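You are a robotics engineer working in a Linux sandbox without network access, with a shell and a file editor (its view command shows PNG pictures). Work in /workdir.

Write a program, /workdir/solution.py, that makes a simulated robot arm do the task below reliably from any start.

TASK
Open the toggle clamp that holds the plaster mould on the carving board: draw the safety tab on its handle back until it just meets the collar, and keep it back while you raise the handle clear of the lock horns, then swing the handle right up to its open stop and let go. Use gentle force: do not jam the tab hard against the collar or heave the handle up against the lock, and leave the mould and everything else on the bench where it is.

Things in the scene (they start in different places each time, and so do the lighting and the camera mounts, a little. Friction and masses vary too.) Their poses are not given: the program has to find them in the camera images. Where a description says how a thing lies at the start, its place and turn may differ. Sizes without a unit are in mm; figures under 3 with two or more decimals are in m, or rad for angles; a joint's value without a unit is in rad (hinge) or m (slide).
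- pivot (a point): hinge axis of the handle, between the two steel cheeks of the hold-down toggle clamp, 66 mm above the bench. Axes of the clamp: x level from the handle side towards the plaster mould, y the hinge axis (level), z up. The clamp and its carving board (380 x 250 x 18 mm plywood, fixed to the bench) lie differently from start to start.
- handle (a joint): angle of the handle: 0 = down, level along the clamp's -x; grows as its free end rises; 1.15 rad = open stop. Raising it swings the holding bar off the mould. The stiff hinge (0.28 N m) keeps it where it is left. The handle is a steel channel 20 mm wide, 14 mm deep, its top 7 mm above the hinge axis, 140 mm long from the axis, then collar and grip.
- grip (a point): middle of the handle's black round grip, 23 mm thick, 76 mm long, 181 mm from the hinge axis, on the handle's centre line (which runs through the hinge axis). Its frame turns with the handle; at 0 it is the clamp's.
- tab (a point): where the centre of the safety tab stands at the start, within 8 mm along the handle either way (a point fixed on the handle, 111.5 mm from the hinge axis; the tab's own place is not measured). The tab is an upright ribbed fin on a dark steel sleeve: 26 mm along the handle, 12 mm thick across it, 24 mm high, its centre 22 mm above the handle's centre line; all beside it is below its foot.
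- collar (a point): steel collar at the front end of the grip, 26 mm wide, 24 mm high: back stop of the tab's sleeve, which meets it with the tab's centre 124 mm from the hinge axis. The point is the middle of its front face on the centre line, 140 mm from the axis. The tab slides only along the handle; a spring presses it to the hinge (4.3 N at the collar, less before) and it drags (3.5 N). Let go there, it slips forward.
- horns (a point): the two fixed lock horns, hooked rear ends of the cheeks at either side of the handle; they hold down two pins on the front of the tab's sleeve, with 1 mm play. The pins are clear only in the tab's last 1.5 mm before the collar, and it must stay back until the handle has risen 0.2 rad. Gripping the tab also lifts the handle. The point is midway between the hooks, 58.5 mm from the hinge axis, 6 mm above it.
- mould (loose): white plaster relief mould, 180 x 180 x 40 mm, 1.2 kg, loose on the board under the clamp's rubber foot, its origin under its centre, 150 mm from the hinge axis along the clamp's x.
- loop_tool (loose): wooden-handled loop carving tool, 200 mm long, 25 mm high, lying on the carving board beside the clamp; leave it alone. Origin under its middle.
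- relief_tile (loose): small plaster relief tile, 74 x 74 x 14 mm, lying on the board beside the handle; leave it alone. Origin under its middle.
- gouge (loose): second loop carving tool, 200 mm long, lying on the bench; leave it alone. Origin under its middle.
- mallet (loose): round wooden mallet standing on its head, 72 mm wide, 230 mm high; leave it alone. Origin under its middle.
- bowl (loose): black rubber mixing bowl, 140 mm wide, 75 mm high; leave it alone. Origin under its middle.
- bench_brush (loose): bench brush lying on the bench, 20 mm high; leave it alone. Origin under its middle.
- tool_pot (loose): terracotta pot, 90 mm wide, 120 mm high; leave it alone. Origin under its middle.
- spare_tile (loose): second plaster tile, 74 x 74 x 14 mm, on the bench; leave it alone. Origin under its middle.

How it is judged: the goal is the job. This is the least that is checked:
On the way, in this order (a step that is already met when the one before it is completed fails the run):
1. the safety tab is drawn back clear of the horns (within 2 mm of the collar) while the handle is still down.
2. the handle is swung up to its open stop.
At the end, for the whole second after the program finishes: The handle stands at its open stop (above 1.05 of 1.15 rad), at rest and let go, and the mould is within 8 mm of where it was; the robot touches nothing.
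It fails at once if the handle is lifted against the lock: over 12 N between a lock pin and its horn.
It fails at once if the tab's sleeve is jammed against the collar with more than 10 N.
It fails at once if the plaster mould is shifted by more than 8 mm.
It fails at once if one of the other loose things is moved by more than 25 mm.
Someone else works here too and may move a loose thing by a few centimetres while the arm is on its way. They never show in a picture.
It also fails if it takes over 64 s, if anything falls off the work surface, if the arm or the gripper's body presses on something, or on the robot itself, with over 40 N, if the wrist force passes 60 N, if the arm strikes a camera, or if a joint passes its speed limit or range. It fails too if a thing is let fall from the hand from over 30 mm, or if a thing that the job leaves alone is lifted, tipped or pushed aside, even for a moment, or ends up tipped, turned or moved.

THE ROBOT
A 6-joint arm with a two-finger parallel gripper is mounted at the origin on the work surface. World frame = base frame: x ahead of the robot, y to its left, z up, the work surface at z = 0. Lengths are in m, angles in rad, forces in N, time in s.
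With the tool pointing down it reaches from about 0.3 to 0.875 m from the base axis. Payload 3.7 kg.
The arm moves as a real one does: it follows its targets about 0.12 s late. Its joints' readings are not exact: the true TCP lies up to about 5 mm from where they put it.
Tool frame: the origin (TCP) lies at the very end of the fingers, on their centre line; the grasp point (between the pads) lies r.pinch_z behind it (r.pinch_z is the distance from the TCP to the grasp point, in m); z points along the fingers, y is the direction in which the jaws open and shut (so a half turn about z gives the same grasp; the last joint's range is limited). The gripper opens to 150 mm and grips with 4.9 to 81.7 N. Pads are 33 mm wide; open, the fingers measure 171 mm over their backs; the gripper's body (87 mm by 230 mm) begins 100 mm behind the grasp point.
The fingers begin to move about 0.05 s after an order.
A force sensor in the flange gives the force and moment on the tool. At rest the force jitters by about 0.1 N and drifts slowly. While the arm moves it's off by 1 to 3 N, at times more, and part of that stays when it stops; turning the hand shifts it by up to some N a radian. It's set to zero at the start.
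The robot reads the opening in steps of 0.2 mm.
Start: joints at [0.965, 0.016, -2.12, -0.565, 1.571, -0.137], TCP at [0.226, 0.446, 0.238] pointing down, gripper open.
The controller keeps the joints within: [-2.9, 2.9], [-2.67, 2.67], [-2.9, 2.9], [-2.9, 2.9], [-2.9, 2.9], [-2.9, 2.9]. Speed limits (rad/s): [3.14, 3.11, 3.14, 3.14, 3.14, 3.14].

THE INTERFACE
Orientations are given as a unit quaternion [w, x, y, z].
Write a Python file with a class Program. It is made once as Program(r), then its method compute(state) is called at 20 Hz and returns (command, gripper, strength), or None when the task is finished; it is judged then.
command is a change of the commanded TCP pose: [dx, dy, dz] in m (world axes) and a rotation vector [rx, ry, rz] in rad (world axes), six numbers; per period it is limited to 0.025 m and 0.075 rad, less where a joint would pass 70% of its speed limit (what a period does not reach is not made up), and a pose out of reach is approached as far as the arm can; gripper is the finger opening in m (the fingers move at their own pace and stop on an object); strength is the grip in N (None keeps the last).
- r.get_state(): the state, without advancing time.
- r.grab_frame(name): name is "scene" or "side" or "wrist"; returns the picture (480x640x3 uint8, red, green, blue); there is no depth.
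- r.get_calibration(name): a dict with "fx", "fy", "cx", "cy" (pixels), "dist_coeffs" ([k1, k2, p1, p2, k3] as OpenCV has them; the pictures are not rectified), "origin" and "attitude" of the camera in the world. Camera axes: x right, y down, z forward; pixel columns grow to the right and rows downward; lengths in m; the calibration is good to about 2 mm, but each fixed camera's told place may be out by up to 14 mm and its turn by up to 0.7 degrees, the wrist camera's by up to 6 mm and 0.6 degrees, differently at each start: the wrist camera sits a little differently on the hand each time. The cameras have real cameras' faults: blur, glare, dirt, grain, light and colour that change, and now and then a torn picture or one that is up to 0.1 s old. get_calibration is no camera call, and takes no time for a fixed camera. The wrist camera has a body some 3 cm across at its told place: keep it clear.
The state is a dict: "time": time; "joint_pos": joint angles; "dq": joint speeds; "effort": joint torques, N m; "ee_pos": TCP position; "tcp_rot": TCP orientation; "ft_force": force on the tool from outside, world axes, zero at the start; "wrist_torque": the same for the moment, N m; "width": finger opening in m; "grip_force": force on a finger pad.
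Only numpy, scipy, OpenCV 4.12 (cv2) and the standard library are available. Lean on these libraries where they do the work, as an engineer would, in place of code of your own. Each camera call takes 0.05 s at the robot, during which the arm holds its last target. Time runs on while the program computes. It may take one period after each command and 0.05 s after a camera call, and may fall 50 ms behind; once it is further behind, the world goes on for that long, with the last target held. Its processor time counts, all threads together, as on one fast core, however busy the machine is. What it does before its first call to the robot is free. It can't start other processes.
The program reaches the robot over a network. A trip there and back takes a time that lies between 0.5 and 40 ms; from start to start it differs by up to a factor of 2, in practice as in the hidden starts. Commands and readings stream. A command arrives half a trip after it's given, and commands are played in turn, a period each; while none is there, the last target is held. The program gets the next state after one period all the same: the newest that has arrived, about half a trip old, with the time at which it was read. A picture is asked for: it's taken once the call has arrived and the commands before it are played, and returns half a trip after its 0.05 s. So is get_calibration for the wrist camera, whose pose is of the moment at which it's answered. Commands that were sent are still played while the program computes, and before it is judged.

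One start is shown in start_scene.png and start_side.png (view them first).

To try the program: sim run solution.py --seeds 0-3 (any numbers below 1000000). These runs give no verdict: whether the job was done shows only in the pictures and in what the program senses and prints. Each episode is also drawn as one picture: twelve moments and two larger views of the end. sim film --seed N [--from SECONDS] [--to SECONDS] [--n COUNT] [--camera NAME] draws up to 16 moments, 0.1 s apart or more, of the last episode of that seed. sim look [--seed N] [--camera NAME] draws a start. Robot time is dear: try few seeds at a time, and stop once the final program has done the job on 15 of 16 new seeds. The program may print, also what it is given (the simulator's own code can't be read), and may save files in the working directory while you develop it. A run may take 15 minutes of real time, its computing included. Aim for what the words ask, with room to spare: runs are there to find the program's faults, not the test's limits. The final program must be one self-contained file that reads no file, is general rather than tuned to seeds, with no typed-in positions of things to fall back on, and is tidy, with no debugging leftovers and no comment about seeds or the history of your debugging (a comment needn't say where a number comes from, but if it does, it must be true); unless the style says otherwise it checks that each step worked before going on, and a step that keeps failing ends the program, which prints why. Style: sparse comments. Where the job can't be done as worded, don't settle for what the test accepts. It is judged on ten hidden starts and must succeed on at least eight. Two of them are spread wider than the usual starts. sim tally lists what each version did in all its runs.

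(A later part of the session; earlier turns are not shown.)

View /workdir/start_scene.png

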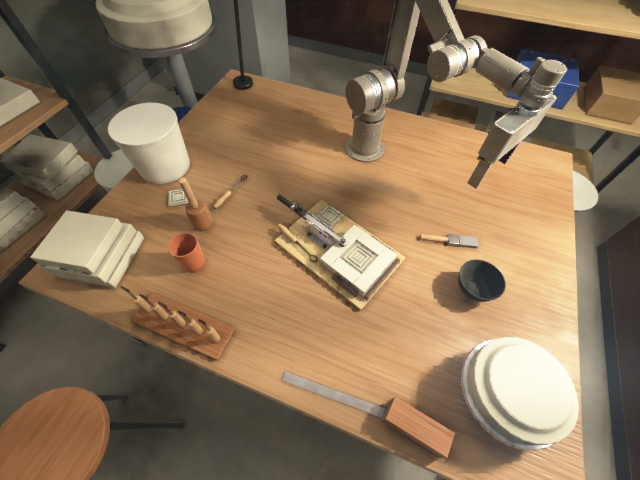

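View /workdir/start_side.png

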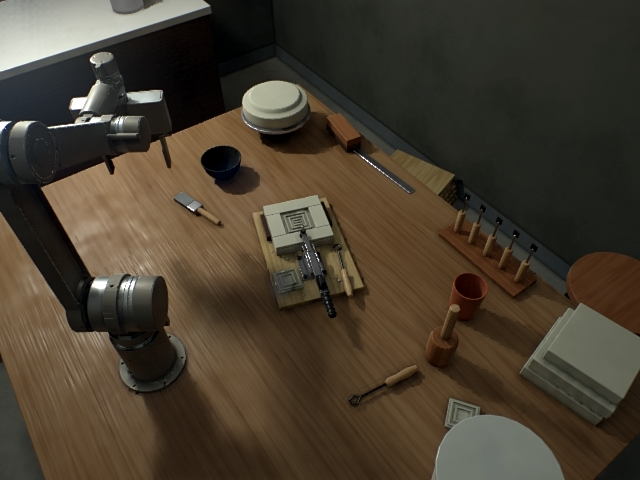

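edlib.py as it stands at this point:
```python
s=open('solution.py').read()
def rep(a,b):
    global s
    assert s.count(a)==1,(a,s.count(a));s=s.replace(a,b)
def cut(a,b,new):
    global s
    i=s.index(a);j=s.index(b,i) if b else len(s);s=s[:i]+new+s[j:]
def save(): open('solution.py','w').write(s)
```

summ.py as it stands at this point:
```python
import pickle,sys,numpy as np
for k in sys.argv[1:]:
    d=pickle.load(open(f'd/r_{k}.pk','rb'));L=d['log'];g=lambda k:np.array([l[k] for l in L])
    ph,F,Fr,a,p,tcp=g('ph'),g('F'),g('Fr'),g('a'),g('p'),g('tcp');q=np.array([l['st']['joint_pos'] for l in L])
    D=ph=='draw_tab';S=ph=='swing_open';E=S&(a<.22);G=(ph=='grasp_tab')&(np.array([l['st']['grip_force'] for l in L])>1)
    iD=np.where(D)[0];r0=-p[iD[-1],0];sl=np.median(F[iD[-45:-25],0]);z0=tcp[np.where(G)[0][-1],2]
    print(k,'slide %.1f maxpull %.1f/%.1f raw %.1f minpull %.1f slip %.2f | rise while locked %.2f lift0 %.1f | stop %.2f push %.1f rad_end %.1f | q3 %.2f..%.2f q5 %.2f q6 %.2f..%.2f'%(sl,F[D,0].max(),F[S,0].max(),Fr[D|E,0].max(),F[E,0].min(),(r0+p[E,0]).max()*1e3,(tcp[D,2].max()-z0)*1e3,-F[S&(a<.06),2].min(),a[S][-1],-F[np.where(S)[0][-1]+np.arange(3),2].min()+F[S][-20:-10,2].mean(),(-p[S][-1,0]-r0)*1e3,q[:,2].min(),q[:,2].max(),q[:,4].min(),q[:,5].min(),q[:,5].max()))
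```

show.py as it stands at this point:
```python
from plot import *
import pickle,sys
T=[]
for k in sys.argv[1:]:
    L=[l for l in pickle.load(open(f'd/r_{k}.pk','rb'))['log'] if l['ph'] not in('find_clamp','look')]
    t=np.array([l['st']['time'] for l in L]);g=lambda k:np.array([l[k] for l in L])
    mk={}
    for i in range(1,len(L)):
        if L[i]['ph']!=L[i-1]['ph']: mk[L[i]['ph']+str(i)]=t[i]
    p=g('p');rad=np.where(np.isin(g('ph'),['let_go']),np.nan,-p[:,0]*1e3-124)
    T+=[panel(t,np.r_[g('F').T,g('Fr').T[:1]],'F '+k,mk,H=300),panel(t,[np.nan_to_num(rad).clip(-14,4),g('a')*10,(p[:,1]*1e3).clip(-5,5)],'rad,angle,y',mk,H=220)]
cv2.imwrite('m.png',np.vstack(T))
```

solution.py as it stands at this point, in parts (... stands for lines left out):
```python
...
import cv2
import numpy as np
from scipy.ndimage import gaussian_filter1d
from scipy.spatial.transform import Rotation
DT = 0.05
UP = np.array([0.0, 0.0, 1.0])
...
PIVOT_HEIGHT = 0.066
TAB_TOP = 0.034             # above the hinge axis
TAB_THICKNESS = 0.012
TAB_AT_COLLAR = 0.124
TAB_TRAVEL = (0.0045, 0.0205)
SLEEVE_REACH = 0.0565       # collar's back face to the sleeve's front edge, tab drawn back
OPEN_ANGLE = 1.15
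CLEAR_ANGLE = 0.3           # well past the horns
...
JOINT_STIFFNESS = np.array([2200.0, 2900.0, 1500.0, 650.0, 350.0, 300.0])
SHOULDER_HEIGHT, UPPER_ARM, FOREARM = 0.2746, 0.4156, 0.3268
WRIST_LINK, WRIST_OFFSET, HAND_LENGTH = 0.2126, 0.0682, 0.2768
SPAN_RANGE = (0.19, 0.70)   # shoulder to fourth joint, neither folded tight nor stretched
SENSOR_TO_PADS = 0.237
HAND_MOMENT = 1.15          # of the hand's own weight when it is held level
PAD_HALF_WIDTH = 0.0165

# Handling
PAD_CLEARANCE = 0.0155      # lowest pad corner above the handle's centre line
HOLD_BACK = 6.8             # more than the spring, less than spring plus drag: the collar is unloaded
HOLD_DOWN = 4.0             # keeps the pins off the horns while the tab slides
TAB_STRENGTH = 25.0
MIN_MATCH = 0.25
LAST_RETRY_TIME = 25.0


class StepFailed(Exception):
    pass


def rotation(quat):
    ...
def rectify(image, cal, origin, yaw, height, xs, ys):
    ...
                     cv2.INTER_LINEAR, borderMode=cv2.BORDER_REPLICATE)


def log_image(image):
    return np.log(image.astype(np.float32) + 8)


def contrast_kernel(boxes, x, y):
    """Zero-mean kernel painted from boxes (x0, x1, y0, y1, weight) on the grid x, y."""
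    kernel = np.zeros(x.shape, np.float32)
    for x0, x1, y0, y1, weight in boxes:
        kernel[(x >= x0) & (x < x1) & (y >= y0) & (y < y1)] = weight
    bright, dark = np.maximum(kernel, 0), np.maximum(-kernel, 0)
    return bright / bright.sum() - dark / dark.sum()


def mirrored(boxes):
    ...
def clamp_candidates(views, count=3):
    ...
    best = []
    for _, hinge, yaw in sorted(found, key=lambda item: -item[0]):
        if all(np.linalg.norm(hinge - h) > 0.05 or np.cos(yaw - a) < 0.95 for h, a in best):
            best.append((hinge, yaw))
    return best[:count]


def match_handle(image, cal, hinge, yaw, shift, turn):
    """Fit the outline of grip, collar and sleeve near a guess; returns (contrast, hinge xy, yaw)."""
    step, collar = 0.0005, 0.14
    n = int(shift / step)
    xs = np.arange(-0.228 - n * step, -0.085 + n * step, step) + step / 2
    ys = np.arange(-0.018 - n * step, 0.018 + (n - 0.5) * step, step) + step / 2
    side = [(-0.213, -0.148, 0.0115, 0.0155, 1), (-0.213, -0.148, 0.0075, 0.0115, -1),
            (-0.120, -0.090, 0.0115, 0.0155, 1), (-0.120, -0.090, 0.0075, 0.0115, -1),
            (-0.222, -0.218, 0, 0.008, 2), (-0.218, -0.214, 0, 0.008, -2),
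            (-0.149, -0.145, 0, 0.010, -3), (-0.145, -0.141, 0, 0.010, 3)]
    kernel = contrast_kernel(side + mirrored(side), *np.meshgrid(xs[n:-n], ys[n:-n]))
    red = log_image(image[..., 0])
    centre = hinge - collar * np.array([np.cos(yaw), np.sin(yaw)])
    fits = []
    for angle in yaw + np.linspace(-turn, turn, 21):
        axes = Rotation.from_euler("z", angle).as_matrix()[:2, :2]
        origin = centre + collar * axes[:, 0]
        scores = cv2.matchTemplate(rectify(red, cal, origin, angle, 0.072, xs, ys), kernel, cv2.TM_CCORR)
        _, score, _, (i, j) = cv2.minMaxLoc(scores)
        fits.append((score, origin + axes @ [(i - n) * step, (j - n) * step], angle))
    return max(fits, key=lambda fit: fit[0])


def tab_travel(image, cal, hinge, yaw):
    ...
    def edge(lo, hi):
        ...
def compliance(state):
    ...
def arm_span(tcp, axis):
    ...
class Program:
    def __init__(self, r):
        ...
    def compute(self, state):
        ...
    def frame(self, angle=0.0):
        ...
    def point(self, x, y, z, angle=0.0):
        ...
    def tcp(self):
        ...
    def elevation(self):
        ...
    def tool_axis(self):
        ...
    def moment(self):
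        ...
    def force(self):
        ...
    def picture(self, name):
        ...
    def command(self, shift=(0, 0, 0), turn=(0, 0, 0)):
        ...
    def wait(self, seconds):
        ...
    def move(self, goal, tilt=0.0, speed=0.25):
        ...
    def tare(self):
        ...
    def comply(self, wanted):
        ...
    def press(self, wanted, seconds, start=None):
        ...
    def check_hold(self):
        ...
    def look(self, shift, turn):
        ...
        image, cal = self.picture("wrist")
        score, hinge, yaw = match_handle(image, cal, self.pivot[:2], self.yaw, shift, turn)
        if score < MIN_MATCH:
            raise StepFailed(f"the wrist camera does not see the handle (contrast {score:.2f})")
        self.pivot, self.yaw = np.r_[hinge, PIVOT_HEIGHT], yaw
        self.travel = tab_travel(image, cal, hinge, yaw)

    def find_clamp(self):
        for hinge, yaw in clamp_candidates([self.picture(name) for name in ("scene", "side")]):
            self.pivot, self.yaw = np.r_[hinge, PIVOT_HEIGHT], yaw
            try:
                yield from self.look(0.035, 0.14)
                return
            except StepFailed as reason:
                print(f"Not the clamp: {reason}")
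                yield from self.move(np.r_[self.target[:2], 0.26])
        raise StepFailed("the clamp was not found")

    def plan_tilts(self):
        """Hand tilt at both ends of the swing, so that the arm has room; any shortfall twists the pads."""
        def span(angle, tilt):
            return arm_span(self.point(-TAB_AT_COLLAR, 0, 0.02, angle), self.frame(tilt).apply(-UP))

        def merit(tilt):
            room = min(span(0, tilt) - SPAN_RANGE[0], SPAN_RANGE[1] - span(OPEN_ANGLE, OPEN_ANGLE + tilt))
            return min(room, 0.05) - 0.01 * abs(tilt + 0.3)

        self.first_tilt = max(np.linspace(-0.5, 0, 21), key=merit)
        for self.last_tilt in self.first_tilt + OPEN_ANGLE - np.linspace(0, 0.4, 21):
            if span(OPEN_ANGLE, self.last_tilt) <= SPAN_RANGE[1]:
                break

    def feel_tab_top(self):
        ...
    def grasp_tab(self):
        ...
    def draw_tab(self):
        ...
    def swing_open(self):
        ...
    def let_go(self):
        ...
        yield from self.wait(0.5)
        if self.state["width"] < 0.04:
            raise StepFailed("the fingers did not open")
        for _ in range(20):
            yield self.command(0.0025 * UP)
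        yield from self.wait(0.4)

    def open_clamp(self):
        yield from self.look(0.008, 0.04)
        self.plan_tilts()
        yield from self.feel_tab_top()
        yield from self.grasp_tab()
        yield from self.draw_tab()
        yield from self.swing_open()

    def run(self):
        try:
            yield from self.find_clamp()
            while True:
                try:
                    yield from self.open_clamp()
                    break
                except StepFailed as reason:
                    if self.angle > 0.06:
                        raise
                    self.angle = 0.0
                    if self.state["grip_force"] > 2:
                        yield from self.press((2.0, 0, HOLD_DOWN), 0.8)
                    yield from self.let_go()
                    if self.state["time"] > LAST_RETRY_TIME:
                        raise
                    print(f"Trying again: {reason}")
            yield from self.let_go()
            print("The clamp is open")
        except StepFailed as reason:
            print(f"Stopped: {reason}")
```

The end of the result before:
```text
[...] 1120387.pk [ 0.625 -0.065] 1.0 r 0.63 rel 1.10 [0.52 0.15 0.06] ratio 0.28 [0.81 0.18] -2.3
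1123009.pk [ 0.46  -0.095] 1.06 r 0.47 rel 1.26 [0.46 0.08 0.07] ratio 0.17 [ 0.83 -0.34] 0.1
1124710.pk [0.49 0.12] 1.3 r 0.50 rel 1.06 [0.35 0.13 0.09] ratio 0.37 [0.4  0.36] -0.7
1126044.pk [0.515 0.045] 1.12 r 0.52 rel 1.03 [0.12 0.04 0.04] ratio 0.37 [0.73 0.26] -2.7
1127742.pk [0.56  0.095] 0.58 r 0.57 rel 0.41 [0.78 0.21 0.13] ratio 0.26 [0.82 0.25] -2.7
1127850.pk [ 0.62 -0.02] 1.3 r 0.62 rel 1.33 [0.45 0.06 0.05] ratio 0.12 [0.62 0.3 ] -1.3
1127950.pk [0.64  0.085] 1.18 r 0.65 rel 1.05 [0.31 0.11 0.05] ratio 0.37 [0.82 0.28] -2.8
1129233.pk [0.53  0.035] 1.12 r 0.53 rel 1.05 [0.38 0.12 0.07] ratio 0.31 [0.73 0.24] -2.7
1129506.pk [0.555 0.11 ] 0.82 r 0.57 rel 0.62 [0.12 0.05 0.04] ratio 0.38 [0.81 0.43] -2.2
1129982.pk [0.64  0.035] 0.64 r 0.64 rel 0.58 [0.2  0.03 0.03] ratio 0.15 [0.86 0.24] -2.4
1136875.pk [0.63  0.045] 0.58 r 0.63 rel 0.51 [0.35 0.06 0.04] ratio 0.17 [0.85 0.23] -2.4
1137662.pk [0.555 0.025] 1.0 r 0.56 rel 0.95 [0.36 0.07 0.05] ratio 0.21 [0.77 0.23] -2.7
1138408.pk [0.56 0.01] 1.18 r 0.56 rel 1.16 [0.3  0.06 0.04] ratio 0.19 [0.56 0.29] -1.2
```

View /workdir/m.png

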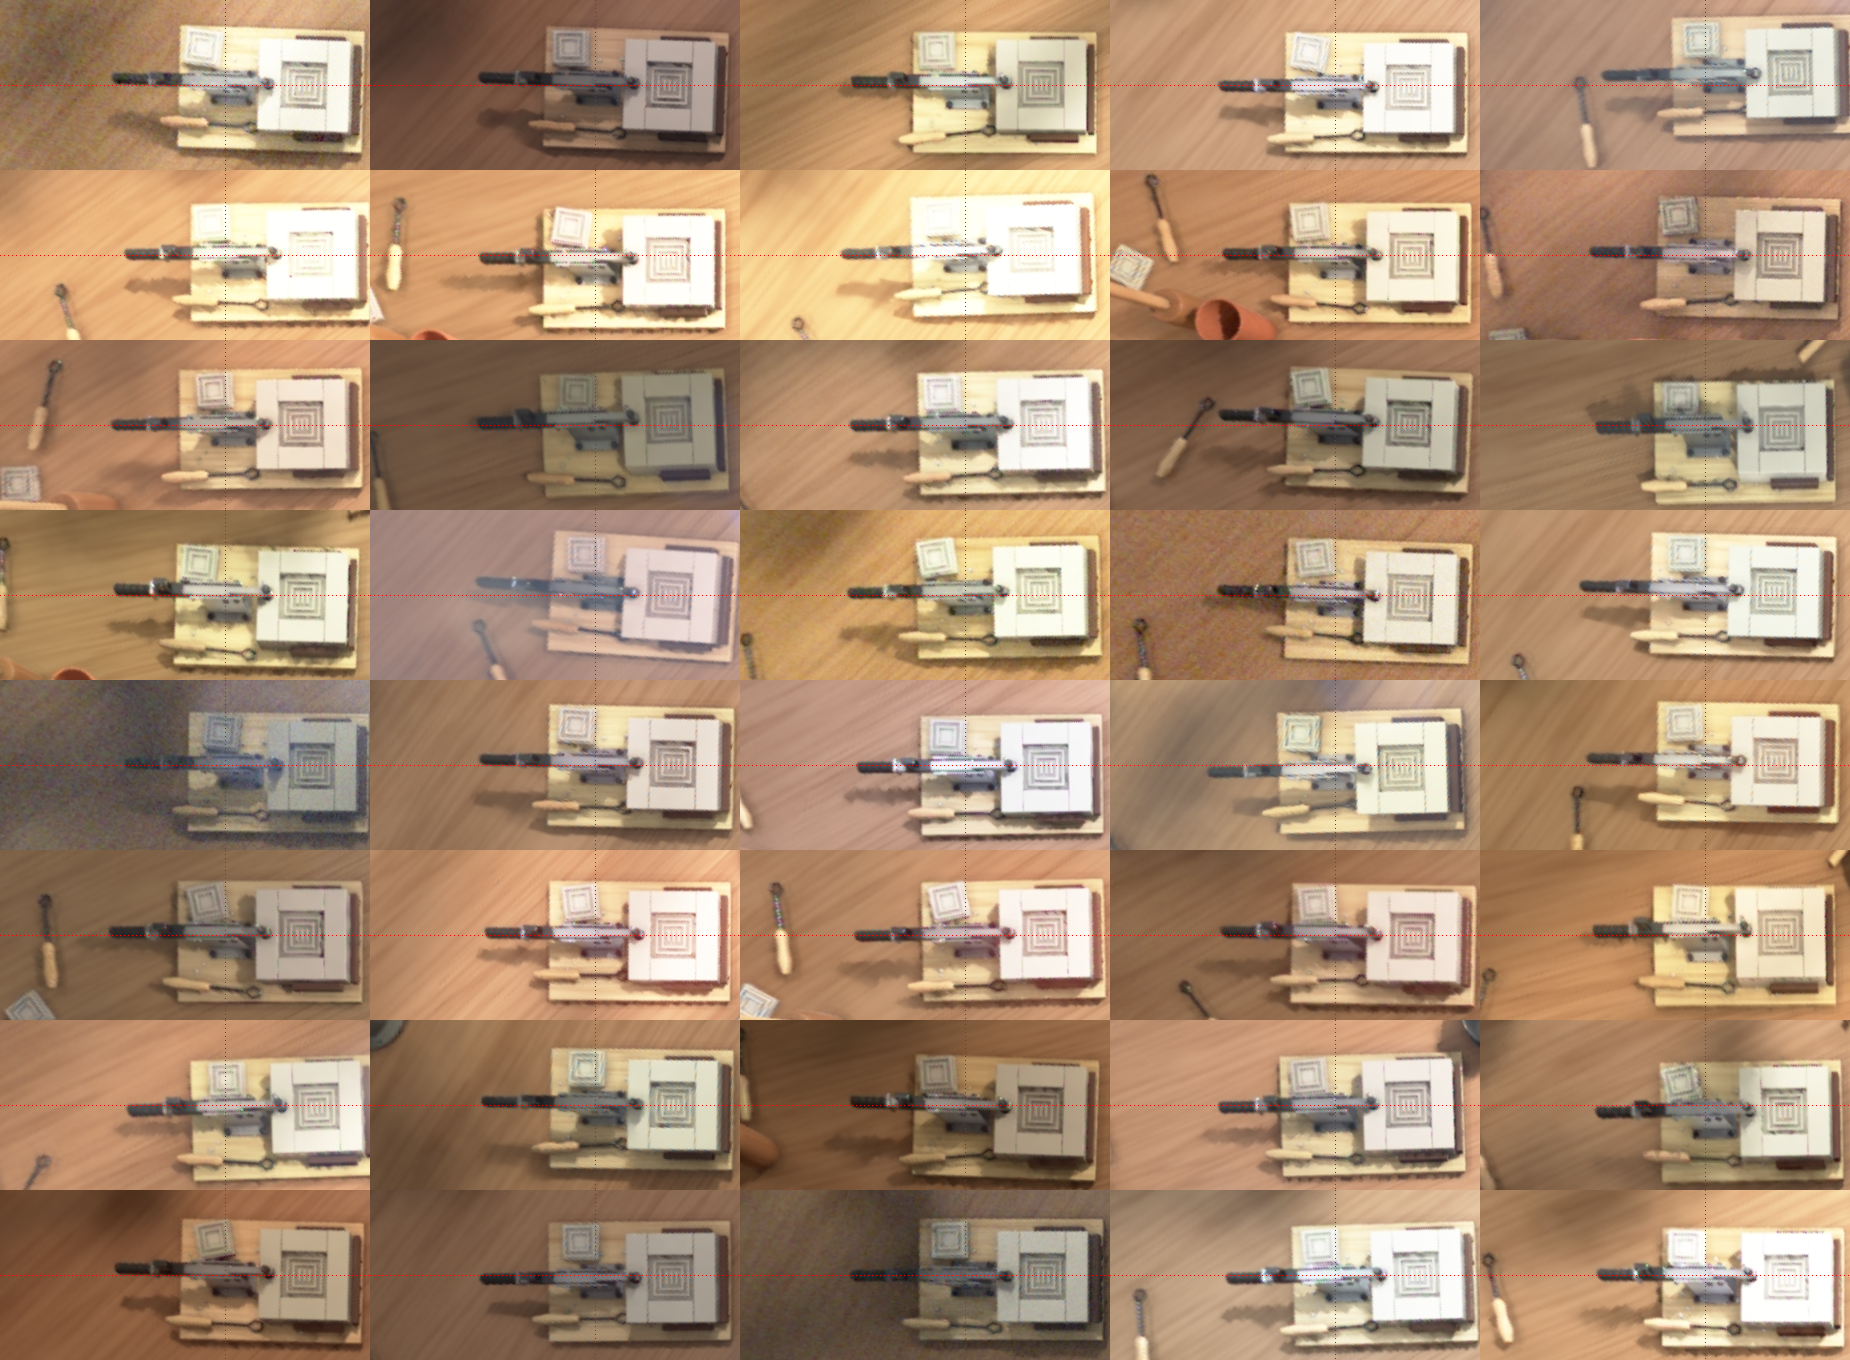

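```bash
cd /workdir; cat > t11.py <<'E'
import pickle,glob,numpy as np,cv2,time,sys
from solution import *
def paint(boxes,x,y):
    im=np.zeros(x.shape,np.float32)
    for x0,x1,y0,y1,w in boxes: im[(x>=x0)&(x<x1)&(y>=y0)&(y<y1)]=w
    return im
def bandpass(im): return cv2.GaussianBlur(im,(0,0),SG[0])-cv2.GaussianBlur(im,(0,0),SG[1])
SG=(float(sys.argv[1]),float(sys.argv[2]))
def cands(views,count=3):
    step=.007;centre=np.array([.6,0.]);g=np.arange(-.66,.66,step)
    x,y=np.meshgrid(np.arange(-.25,.275,step),np.arange(-.112,.113,step))
    board=(-.1,.28,-.125,.125);mould=(.06,.24,-.09,.09)
    light=paint([(*board,.3),(*mould,1),(.11,.19,-.04,.04,.6),(-.08,.08,-.014,.014,-.3),(-.219,-.08,-.012,.012,-1)],x,y)
    grey=paint([(*mould,1),(-.219,.08,-.012,.012,1),(-.06,.03,-.022,.022,1)],x,y)
    T=[bandpass(light),bandpass(grey)];P=[]
    for im,cal in views:
        p=rectify(log_image(cv2.GaussianBlur(im,(0,0),1)),cal,centre,0,.06,g,g)
        P.append([bandpass(p.mean(2)),bandpass(p[...,2]-p[...,0])])
    found=[];m=-g[0]/step
    for yaw in np.arange(-np.pi,np.pi,.07):
        M=cv2.getRotationMatrix2D((m,m),np.degrees(yaw),1)
        sc=sum(cv2.dilate(sum(cv2.matchTemplate(cv2.warpAffine(p,M,p.shape,borderMode=cv2.BORDER_REFLECT),t,cv2.TM_CCOEFF_NORMED) for p,t in zip(pl,T)),np.ones((3,3))) for pl in P)/4
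        _,v,_,(i,j)=cv2.minMaxLoc(cv2.blur(sc,(3,3)))
        found.append((v,centre+Rotation.from_euler('z',yaw).apply([g[i]-x[0,0],g[j]-y[0,0],0])[:2],yaw))
    best=[]
    for v,h,yaw in sorted(found,key=lambda i:-i[0]):
        if all(np.linalg.norm(h-b)>.05 or np.cos(yaw-a)<.95 for _,b,a in best):best.append((v,h,yaw))
    return best[:count]
o=[]
for f in sorted(glob.glob('d/p0*')):
    d=pickle.load(open(f,'rb'));V=[d['scene'],d['side']];t=time.process_time();c=cands(V);t=time.process_time()-t;h,y=clamp_candidates(V)[0]
    o.append([c[0][0],c[1][0],c[1][0]/c[0][0],*(c[0][1]-h),c[0][2]-y,t])
np.set_printoptions(precision=3,suppress=True);o=np.array(o);print(SG,o.min(0),o.mean(0),o.max(0),sep='\n')
E
for a in "0.7 4" "0.7 8" "0.7 2.5"; do python3 t11.py $a & done; wait
```

```text
(0.7, 8.0)
[ 0.389  0.334  0.672 -0.118 -0.383 -1.59   0.252]
[ 0.542  0.445  0.824 -0.001 -0.005 -0.044  0.281]
[0.616 0.564 0.975 0.009 0.019 0.06  0.335]
(0.7, 4.0)
[ 0.282  0.268  0.622 -0.007 -0.005 -0.06   0.254]
[ 0.485  0.39   0.806  0.001  0.004 -0.009  0.283]
[0.566 0.509 0.975 0.009 0.019 0.06  0.341]
(0.7, 2.5)
[ 0.245  0.241  0.638 -0.007 -0.075 -0.06   0.252]
[0.416 0.321 0.775 0.012 0.002 0.015 0.283]
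[0.505 0.426 0.996 0.447 0.019 0.79  0.411]
```

```bash
cd /workdir; cat > t11.py <<'E'
import pickle,glob,numpy as np,cv2,time,sys
from solution import *
def paint(boxes,x,y):
    im=np.zeros(x.shape,np.float32)
    for x0,x1,y0,y1,w in boxes: im[(x>=x0)&(x<x1)&(y>=y0)&(y<y1)]=w
    return im
def bandpass(im): return cv2.GaussianBlur(im,(0,0),SG[0])-cv2.GaussianBlur(im,(0,0),SG[1])
SG=(float(sys.argv[1]),float(sys.argv[2]))
def cands(views,count=3):
    step=.007;centre=np.array([.6,0.]);g=np.arange(-.7,.7,step)
    x,y=np.meshgrid(np.arange(-.25,.275,step),np.arange(-.112,.113,step))
    board=(-.1,.28,-.125,.125);mould=(.06,.24,-.09,.09)
    light=paint([(*board,.3),(*mould,1),(.11,.19,-.04,.04,.6),(-.08,.08,-.014,.014,-.3),(-.219,-.08,-.012,.012,-1)],x,y)
    grey=paint([(*mould,1),(-.219,.08,-.012,.012,1),(-.06,.03,-.022,.022,1)],x,y)
    T=[bandpass(light),bandpass(grey)];P=[]
    parts=[np.s_[11:22,:24],np.s_[11:22,24:44],np.s_[:,42:]]
    for im,cal in views:
        p=rectify(log_image(cv2.GaussianBlur(im,(0,0),1)),cal,centre,0,.06,g,g)
        P.append([bandpass(p.mean(2)),bandpass(p[...,2]-p[...,0])])
    found=[];m=-g[0]/step;H,W=len(g)-x.shape[0]+1,len(g)-x.shape[1]+1
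    for yaw in np.arange(-np.pi,np.pi,.07):
        M=cv2.getRotationMatrix2D((m,m),np.degrees(yaw),1)
        R=[[cv2.warpAffine(p,M,p.shape,borderMode=cv2.BORDER_REPLICATE) for p in pl] for pl in P]
        sc=1
        for pt in parts:
            j0,i0=pt[0].start or 0,pt[1].start or 0
            sc=sc*np.maximum(sum(cv2.dilate(sum(cv2.matchTemplate(p,t[pt],cv2.TM_CCOEFF_NORMED)[j0:j0+H,i0:i0+W] for p,t in zip(pl,T)),np.ones((3,3))) for pl in R)/4,0)
        _,v,_,(i,j)=cv2.minMaxLoc(cv2.blur(sc,(3,3)))
        found.append((v,centre+Rotation.from_euler('z',yaw).apply([g[i]-x[0,0],g[j]-y[0,0],0])[:2],yaw))
    best=[]
    for v,h,yaw in sorted(found,key=lambda i:-i[0]):
        if all(np.linalg.norm(h-b)>.05 or np.cos(yaw-a)<.95 for _,b,a in best):best.append((v,h,yaw))
    return best[:count]
o=[]
for f in sorted(glob.glob('d/p0*')):
    d=pickle.load(open(f,'rb'));V=[d['scene'],d['side']];t=time.process_time();c=cands(V);t=time.process_time()-t;h,y=clamp_candidates(V)[0]
    o.append([c[0][0],c[1][0],c[1][0]/c[0][0],*(c[0][1]-h),c[0][2]-y,t])
np.set_printoptions(precision=3,suppress=True);o=np.array(o);print(SG,o.min(0),o.mean(0),o.max(0),np.sort(o[:,2])[-5:],sep='\n')
E
for a in "0.7 4" "0.7 8" "0.7 2.5"; do python3 t11.py $a & done; wait
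```

```text
(0.7, 8.0)
[ 0.04   0.019  0.134 -0.01  -0.011 -0.07   0.571]
[ 0.158  0.039  0.267 -0.001 -0.001 -0.016  0.624]
[0.265 0.058 0.876 0.009 0.021 0.04  0.74 ]
[0.339 0.419 0.437 0.478 0.876]
(0.7, 4.0)
[ 0.047  0.018  0.166 -0.01  -0.011 -2.36   0.572]
[ 0.112  0.037  0.361  0.013  0.011 -0.07   0.627]
[0.214 0.064 0.752 0.573 0.506 0.04  1.204]
[0.558 0.596 0.64  0.738 0.752]
(0.7, 2.5)
[ 0.033  0.02   0.236 -0.01  -0.011 -2.42   0.569]
[ 0.071  0.034  0.532  0.023  0.014 -0.125  0.631]
[0.155 0.06  0.985 0.573 0.485 0.06  0.743]
[0.891 0.924 0.927 0.938 0.985]
```

```bash
cd /workdir; echo "print(sorted(glob.glob('d/p0*'))[o[:,2].argmax()])" >> t11.py; for a in "0.7 14" "0.7 30" "1.2 14"; do python3 t11.py $a & done; wait; python3 -c "
import pickle,cv2,numpy as np
T=[]
for k in (1111150,1114722,1096950):
  d=pickle.load(open(f'd/p0_{k}.pk','rb'));T.append(np.vstack([d[n][0][...,::-1] for n in('scene','side')]))
cv2.imwrite('m.png',np.hstack(T))"
```

View /workdir/m.png

```text
(0.7, 14.0)
[ 0.057  0.019  0.124 -0.01  -0.012 -0.12   0.572]
[ 0.166  0.039  0.248 -0.001 -0.002 -0.021  0.631]
[0.27  0.065 0.679 0.011 0.017 0.04  0.885]
[0.361 0.366 0.382 0.449 0.679]
d/p0_1111150.pk
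(0.7, 30.0)
[ 0.073  0.021  0.111 -0.013 -0.015 -0.12   0.585]
[ 0.159  0.038  0.25  -0.002 -0.005 -0.023  0.639]
[0.258 0.063 0.573 0.011 0.011 0.04  0.831]
[0.34  0.363 0.465 0.481 0.573]
d/p0_1111150.pk
(1.2, 14.0)
[ 0.078  0.02   0.116 -0.01  -0.012 -0.12   0.578]
[ 0.201  0.047  0.248 -0.    -0.001 -0.021  0.658]
[0.296 0.082 0.619 0.017 0.017 0.04  0.884]
[0.354 0.364 0.414 0.456 0.619]
d/p0_1111150.pk
```

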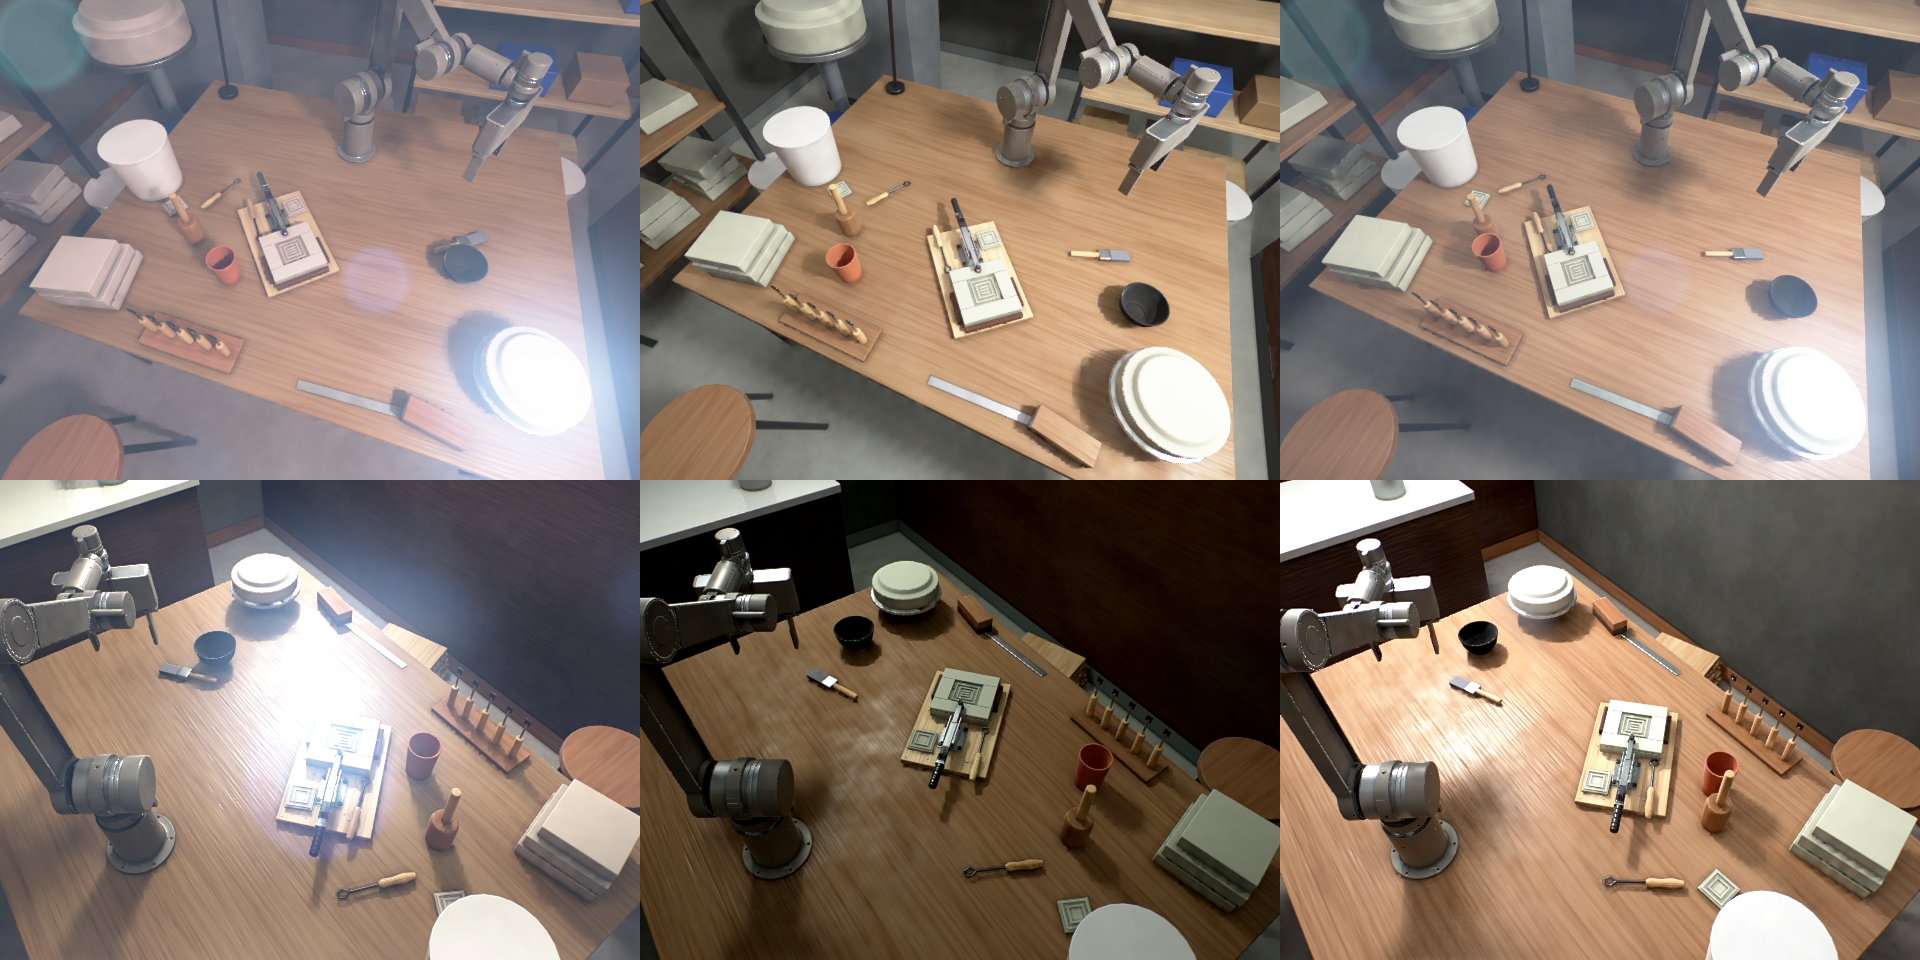

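```bash
cd /workdir; cat > ed.py <<'E'
from edlib import *
cut("def contrast_kernel(","def match_handle(",'''def paint(boxes, x, y):
    """Template from boxes (x0, x1, half width, value) that lie astride the clamp's x axis."""
    template = np.zeros(x.shape, np.float32)
    for x0, x1, half_width, value in boxes:
        template[(x >= x0) & (x < x1) & (np.abs(y) < half_width)] = value
    return template


def band_pass(image):
    return cv2.GaussianBlur(image, (0, 0), 1.0) - cv2.GaussianBlur(image, (0, 0), 14)


def locate_clamp(views):
    """Hinge xy and yaw at which grip, clamp body and mould all match in plan views of the bench."""
    step = 0.007
    workspace, grid = np.array([0.6, 0.0]), np.arange(-0.7, 0.7, step)
    x, y = np.meshgrid(np.arange(-0.25, 0.275, step), np.arange(-0.112, 0.113, step))
    lightness = [(-0.1, 0.28, 0.125, 0.3), (0.06, 0.24, 0.09, 1), (0.11, 0.19, 0.04, 0.6),
                 (-0.08, 0.08, 0.014, -0.3), (-0.219, -0.08, 0.012, -1)]
    greyness = [(0.06, 0.24, 0.09, 1), (-0.219, 0.08, 0.012, 1), (-0.06, 0.03, 0.022, 1)]
    templates = [band_pass(paint(boxes, x, y)) for boxes in (lightness, greyness)]
    parts = [np.s_[11:22, 0:24], np.s_[11:22, 24:44], np.s_[0:, 42:]]
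    plans = [rectify(log_image(cv2.GaussianBlur(image, (0, 0), 1)), cal, workspace, 0, 0.06, grid, grid)
             for image, cal in views]
    plans = [[band_pass(plan.mean(2)), band_pass(plan[..., 2] - plan[..., 0])] for plan in plans]
    middle = -grid[0] / step
    rows, cols = len(grid) + 1 - np.array(x.shape)

    def part_score(channels, part):
        score = sum(cv2.matchTemplate(channel, template[part], cv2.TM_CCOEFF_NORMED)
                    for channel, template in zip(channels, templates))
        # Dilating allows for each camera's own calibration error.
        return cv2.dilate(score[part[0].start:, part[1].start:][:rows, :cols], np.ones((3, 3)))

    fits = []
    for yaw in np.arange(-np.pi, np.pi, 0.07):
        warp = cv2.getRotationMatrix2D((middle, middle), np.degrees(yaw), 1)
        turned = [[cv2.warpAffine(channel, warp, channel.shape, borderMode=cv2.BORDER_REPLICATE)
                   for channel in plan] for plan in plans]
        scores = np.prod([np.maximum(sum(part_score(plan, part) for plan in turned), 0) for part in parts], 0)
        _, score, _, (i, j) = cv2.minMaxLoc(cv2.blur(scores, (3, 3)))
        offset = Rotation.from_euler("z", yaw).apply([grid[i] - x[0, 0], grid[j] - y[0, 0], 0])
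        fits.append((score, workspace + offset[:2], yaw))
    return max(fits, key=lambda fit: fit[0])[1:]


''')
cut("    side = [(-0.213","    red = log_image",'''    outline = [(-0.213, -0.148, 0.0155, 1), (-0.213, -0.148, 0.0115, -1), (-0.213, -0.148, 0.0075, 0),
               (-0.120, -0.090, 0.0155, 1), (-0.120, -0.090, 0.0115, -1), (-0.120, -0.090, 0.0075, 0),
               (-0.222, -0.218, 0.008, 2), (-0.218, -0.214, 0.008, -2),
               (-0.149, -0.145, 0.010, -3), (-0.145, -0.141, 0.010, 3)]
    kernel = paint(outline, *np.meshgrid(xs[n:-n], ys[n:-n]))
    bright, dark = np.maximum(kernel, 0), np.maximum(-kernel, 0)
    kernel = bright / bright.sum() - dark / dark.sum()
''')
cut("    def find_clamp(","    def plan_tilts(","")
rep('''            yield from self.find_clamp()
''','''            hinge, self.yaw = locate_clamp([self.picture(name) for name in ("scene", "side")])
            self.pivot = np.r_[hinge, PIVOT_HEIGHT]
''')
rep('''        yield from self.look(0.008, 0.04)
''','''        yield from self.look(0.035, 0.16)
        yield from self.look(0.008, 0.04)
''')
rep("abs(tilt + 0.3)","abs(tilt + 0.2)")
rep("MIN_MATCH = 0.25","MIN_MATCH = 0.15")
rep("LAST_RETRY_TIME = 25.0","LAST_RETRY_TIME = 24.0")
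rep('''    def open_clamp(self):''','''    def check_still_open(self):
        """Look for the handle where it was let go, with the camera's pose turned back by its angle."""
        image, cal = self.picture("wrist")
        back = self.frame() * self.frame(self.angle).inv()
        cal = dict(cal, origin=self.pivot + back.apply(cal["origin"] - self.pivot),
                   attitude=(back * rotation(cal["attitude"])).as_quat(scalar_first=True))
        score, _, _ = match_handle(image, cal, self.pivot[:2], self.yaw, 0.012, 0.03)
        if score < MIN_MATCH:
            raise StepFailed(f"the handle is not seen standing at its open stop (contrast {score:.2f})")

    def open_clamp(self):''')
rep('''            print("The clamp is open")''','''            self.check_still_open()
            print("The clamp is open")''')
save()
E
python3 ed.py; cat > t12.py <<'E'
import pickle,glob,numpy as np,time
from solution import *
for f in sorted(glob.glob('d/p0*'))[::3]:
    d=pickle.load(open(f,'rb'));print(f,locate_clamp([d['scene'],d['side']]))
for f in sorted(glob.glob('d/p2*')):
    d=pickle.load(open(f,'rb'));print(match_handle(*d['w'][1][:2],d['c'],d['yaw'],.008,.04))
d=pickle.load(open(f,'rb'))
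for f in sorted(glob.glob('d/p0*'))[:8]:
    im,cal=pickle.load(open(f,'rb'))['wrist'];print('blank',match_handle(im,d['w'][1][1],d['c'],d['yaw'],.035,.16)[0])
E
python3 t12.py
cp devtail0.py devtail.py; cat >> devtail.py <<'E'
_m=match_handle
def match_handle(*a):
    r=_m(*a);print('match %.2f'%r[0],np.round((r[1]-a[2])*1e3,1),round(r[2]-a[3],3));return r
E
cat solution.py devtail.py > dev.py; cat > devA.py <<'E'
_Q=Program
class Program(_Q):
    def plan_tilts(s): s.first_tilt,s.last_tilt=0.,1.15
E
sed 's/0.,1.15/-.5,.35/' devA.py > devB.py; cat dev.py devA.py > a.py; cat dev.py devB.py > b.py
(sim run a.py --seeds 8; sim run b.py --seeds 5) | tee o.txt; K=$(awk '/ id /{print $2}' o.txt); python3 summ.py $K; python3 show.py $K
```

View /workdir/m.png

```text
d/p0_0.pk (array([0.60533396, 0.08753027]), np.float64(0.7084073464101981))
d/p0_1096356.pk (array([0.61144301, 0.08694284]), np.float64(0.6384073464101983))
d/p0_1098256.pk (array([ 0.60324565, -0.01093004]), np.float64(1.198407346410197))
d/p0_1105642.pk (array([ 0.70896121, -0.09869375]), np.float64(0.8484073464101978))
d/p0_1106617.pk (array([0.50228919, 0.01046884]), np.float64(0.9184073464101976))
d/p0_1109519.pk (array([0.5462935 , 0.04662201]), np.float64(1.3384073464101967))
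d/p0_1112073.pk (array([ 0.61332101, -0.01635698]), np.float64(0.7784073464101979))
d/p0_1116201.pk (array([0.62126405, 0.08003024]), np.float64(0.5684073464101984))
d/p0_1117962.pk (array([ 0.56946559, -0.08595144]), np.float64(0.5684073464101984))
d/p0_1120387.pk (array([ 0.62841361, -0.07139795]), np.float64(0.988407346410197))
d/p0_1126044.pk (array([0.52589433, 0.05612797]), np.float64(1.1284073464101976))
d/p0_1127950.pk (array([0.63890214, 0.08035312]), np.float64(1.198407346410197))
d/p0_1129982.pk (array([0.63212183, 0.02383669]), np.float64(0.6384073464101983))
d/p0_1138408.pk (array([0.55819038, 0.0098466 ]), np.float64(1.1284073464101976))
(0.7074739336967468, array([0.61701974, 0.08728097]), np.float64(0.7244073464102103))
(0.7717894911766052, array([0.49279831, 0.14703082]), np.float64(1.308407346410211))
blank 0.00905564147979021
blank 0.027701135724782944
blank 0.04856656491756439
blank 0.03300007805228233
blank 0.030009746551513672
blank 0.02332465350627899
blank 0.06508059799671173
blank 0.03580709174275398
seed 8: ran (38.21 s, 0.48 s of it while the program computed)
  peaks (forces smoothed over 0.04 s; joint_speed as a share of its limit): {'wrist_N': 13.42, 'joint_speed': 0.21}
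  printed:
    match 0.72 [-7.7 12. ] 0.048
    match 0.69 [ 0.1 -0. ] -0.004
    Tab at the collar after 5.8 mm (seen gap 5.5 mm)
    Open stop felt at 1.17 rad
    match 0.63 [-2.3 -1.7] -0.015
    The clamp is open
    id 1138408 [0.5514 0.0215 0.0687] 1.172 0.0 1.15
seed 8 drawn, picture: /workdir/pics/film_55_8.png
1 run
seed 5: ran (40.33 s, 0.65 s of it while the program computed)
  peaks (forces smoothed over 0.04 s; joint_speed as a share of its limit): {'wrist_N': 11.82, 'joint_speed': 0.21}
  printed:
    match 0.76 [5.6 4.3] -0.016
    match 0.76 [-1.5  0.8] 0.008
    Tab at the collar after 13.5 mm (seen gap 12.3 mm)
    Open stop felt at 1.15 rad
    match 0.66 [4.9 2.9] -0.009
    The clamp is open
    id 1112073 [ 0.6163 -0.01    0.0688] 0.77 -0.5 0.35
seed 5 drawn, picture: /workdir/pics/film_56_5.png
1 run
1138408 slide 7.2 maxpull 9.0/7.7 raw 9.0 minpull 7.2 slip 0.00 | rise while locked -0.01 lift0 7.3 | stop 1.17 push 5.8 rad_end -1.9 | q3 -2.51..-1.25 q5 0.74 q6 -1.61..-0.14
1112073 slide 7.8 maxpull 9.9/10.0 raw 10.5 minpull 7.0 slip 0.30 | rise while locked 0.00 lift0 6.7 | stop 1.15 push 3.8 rad_end -4.1 | q3 -2.50..-1.56 q5 1.32 q6 -1.30..-0.14
```

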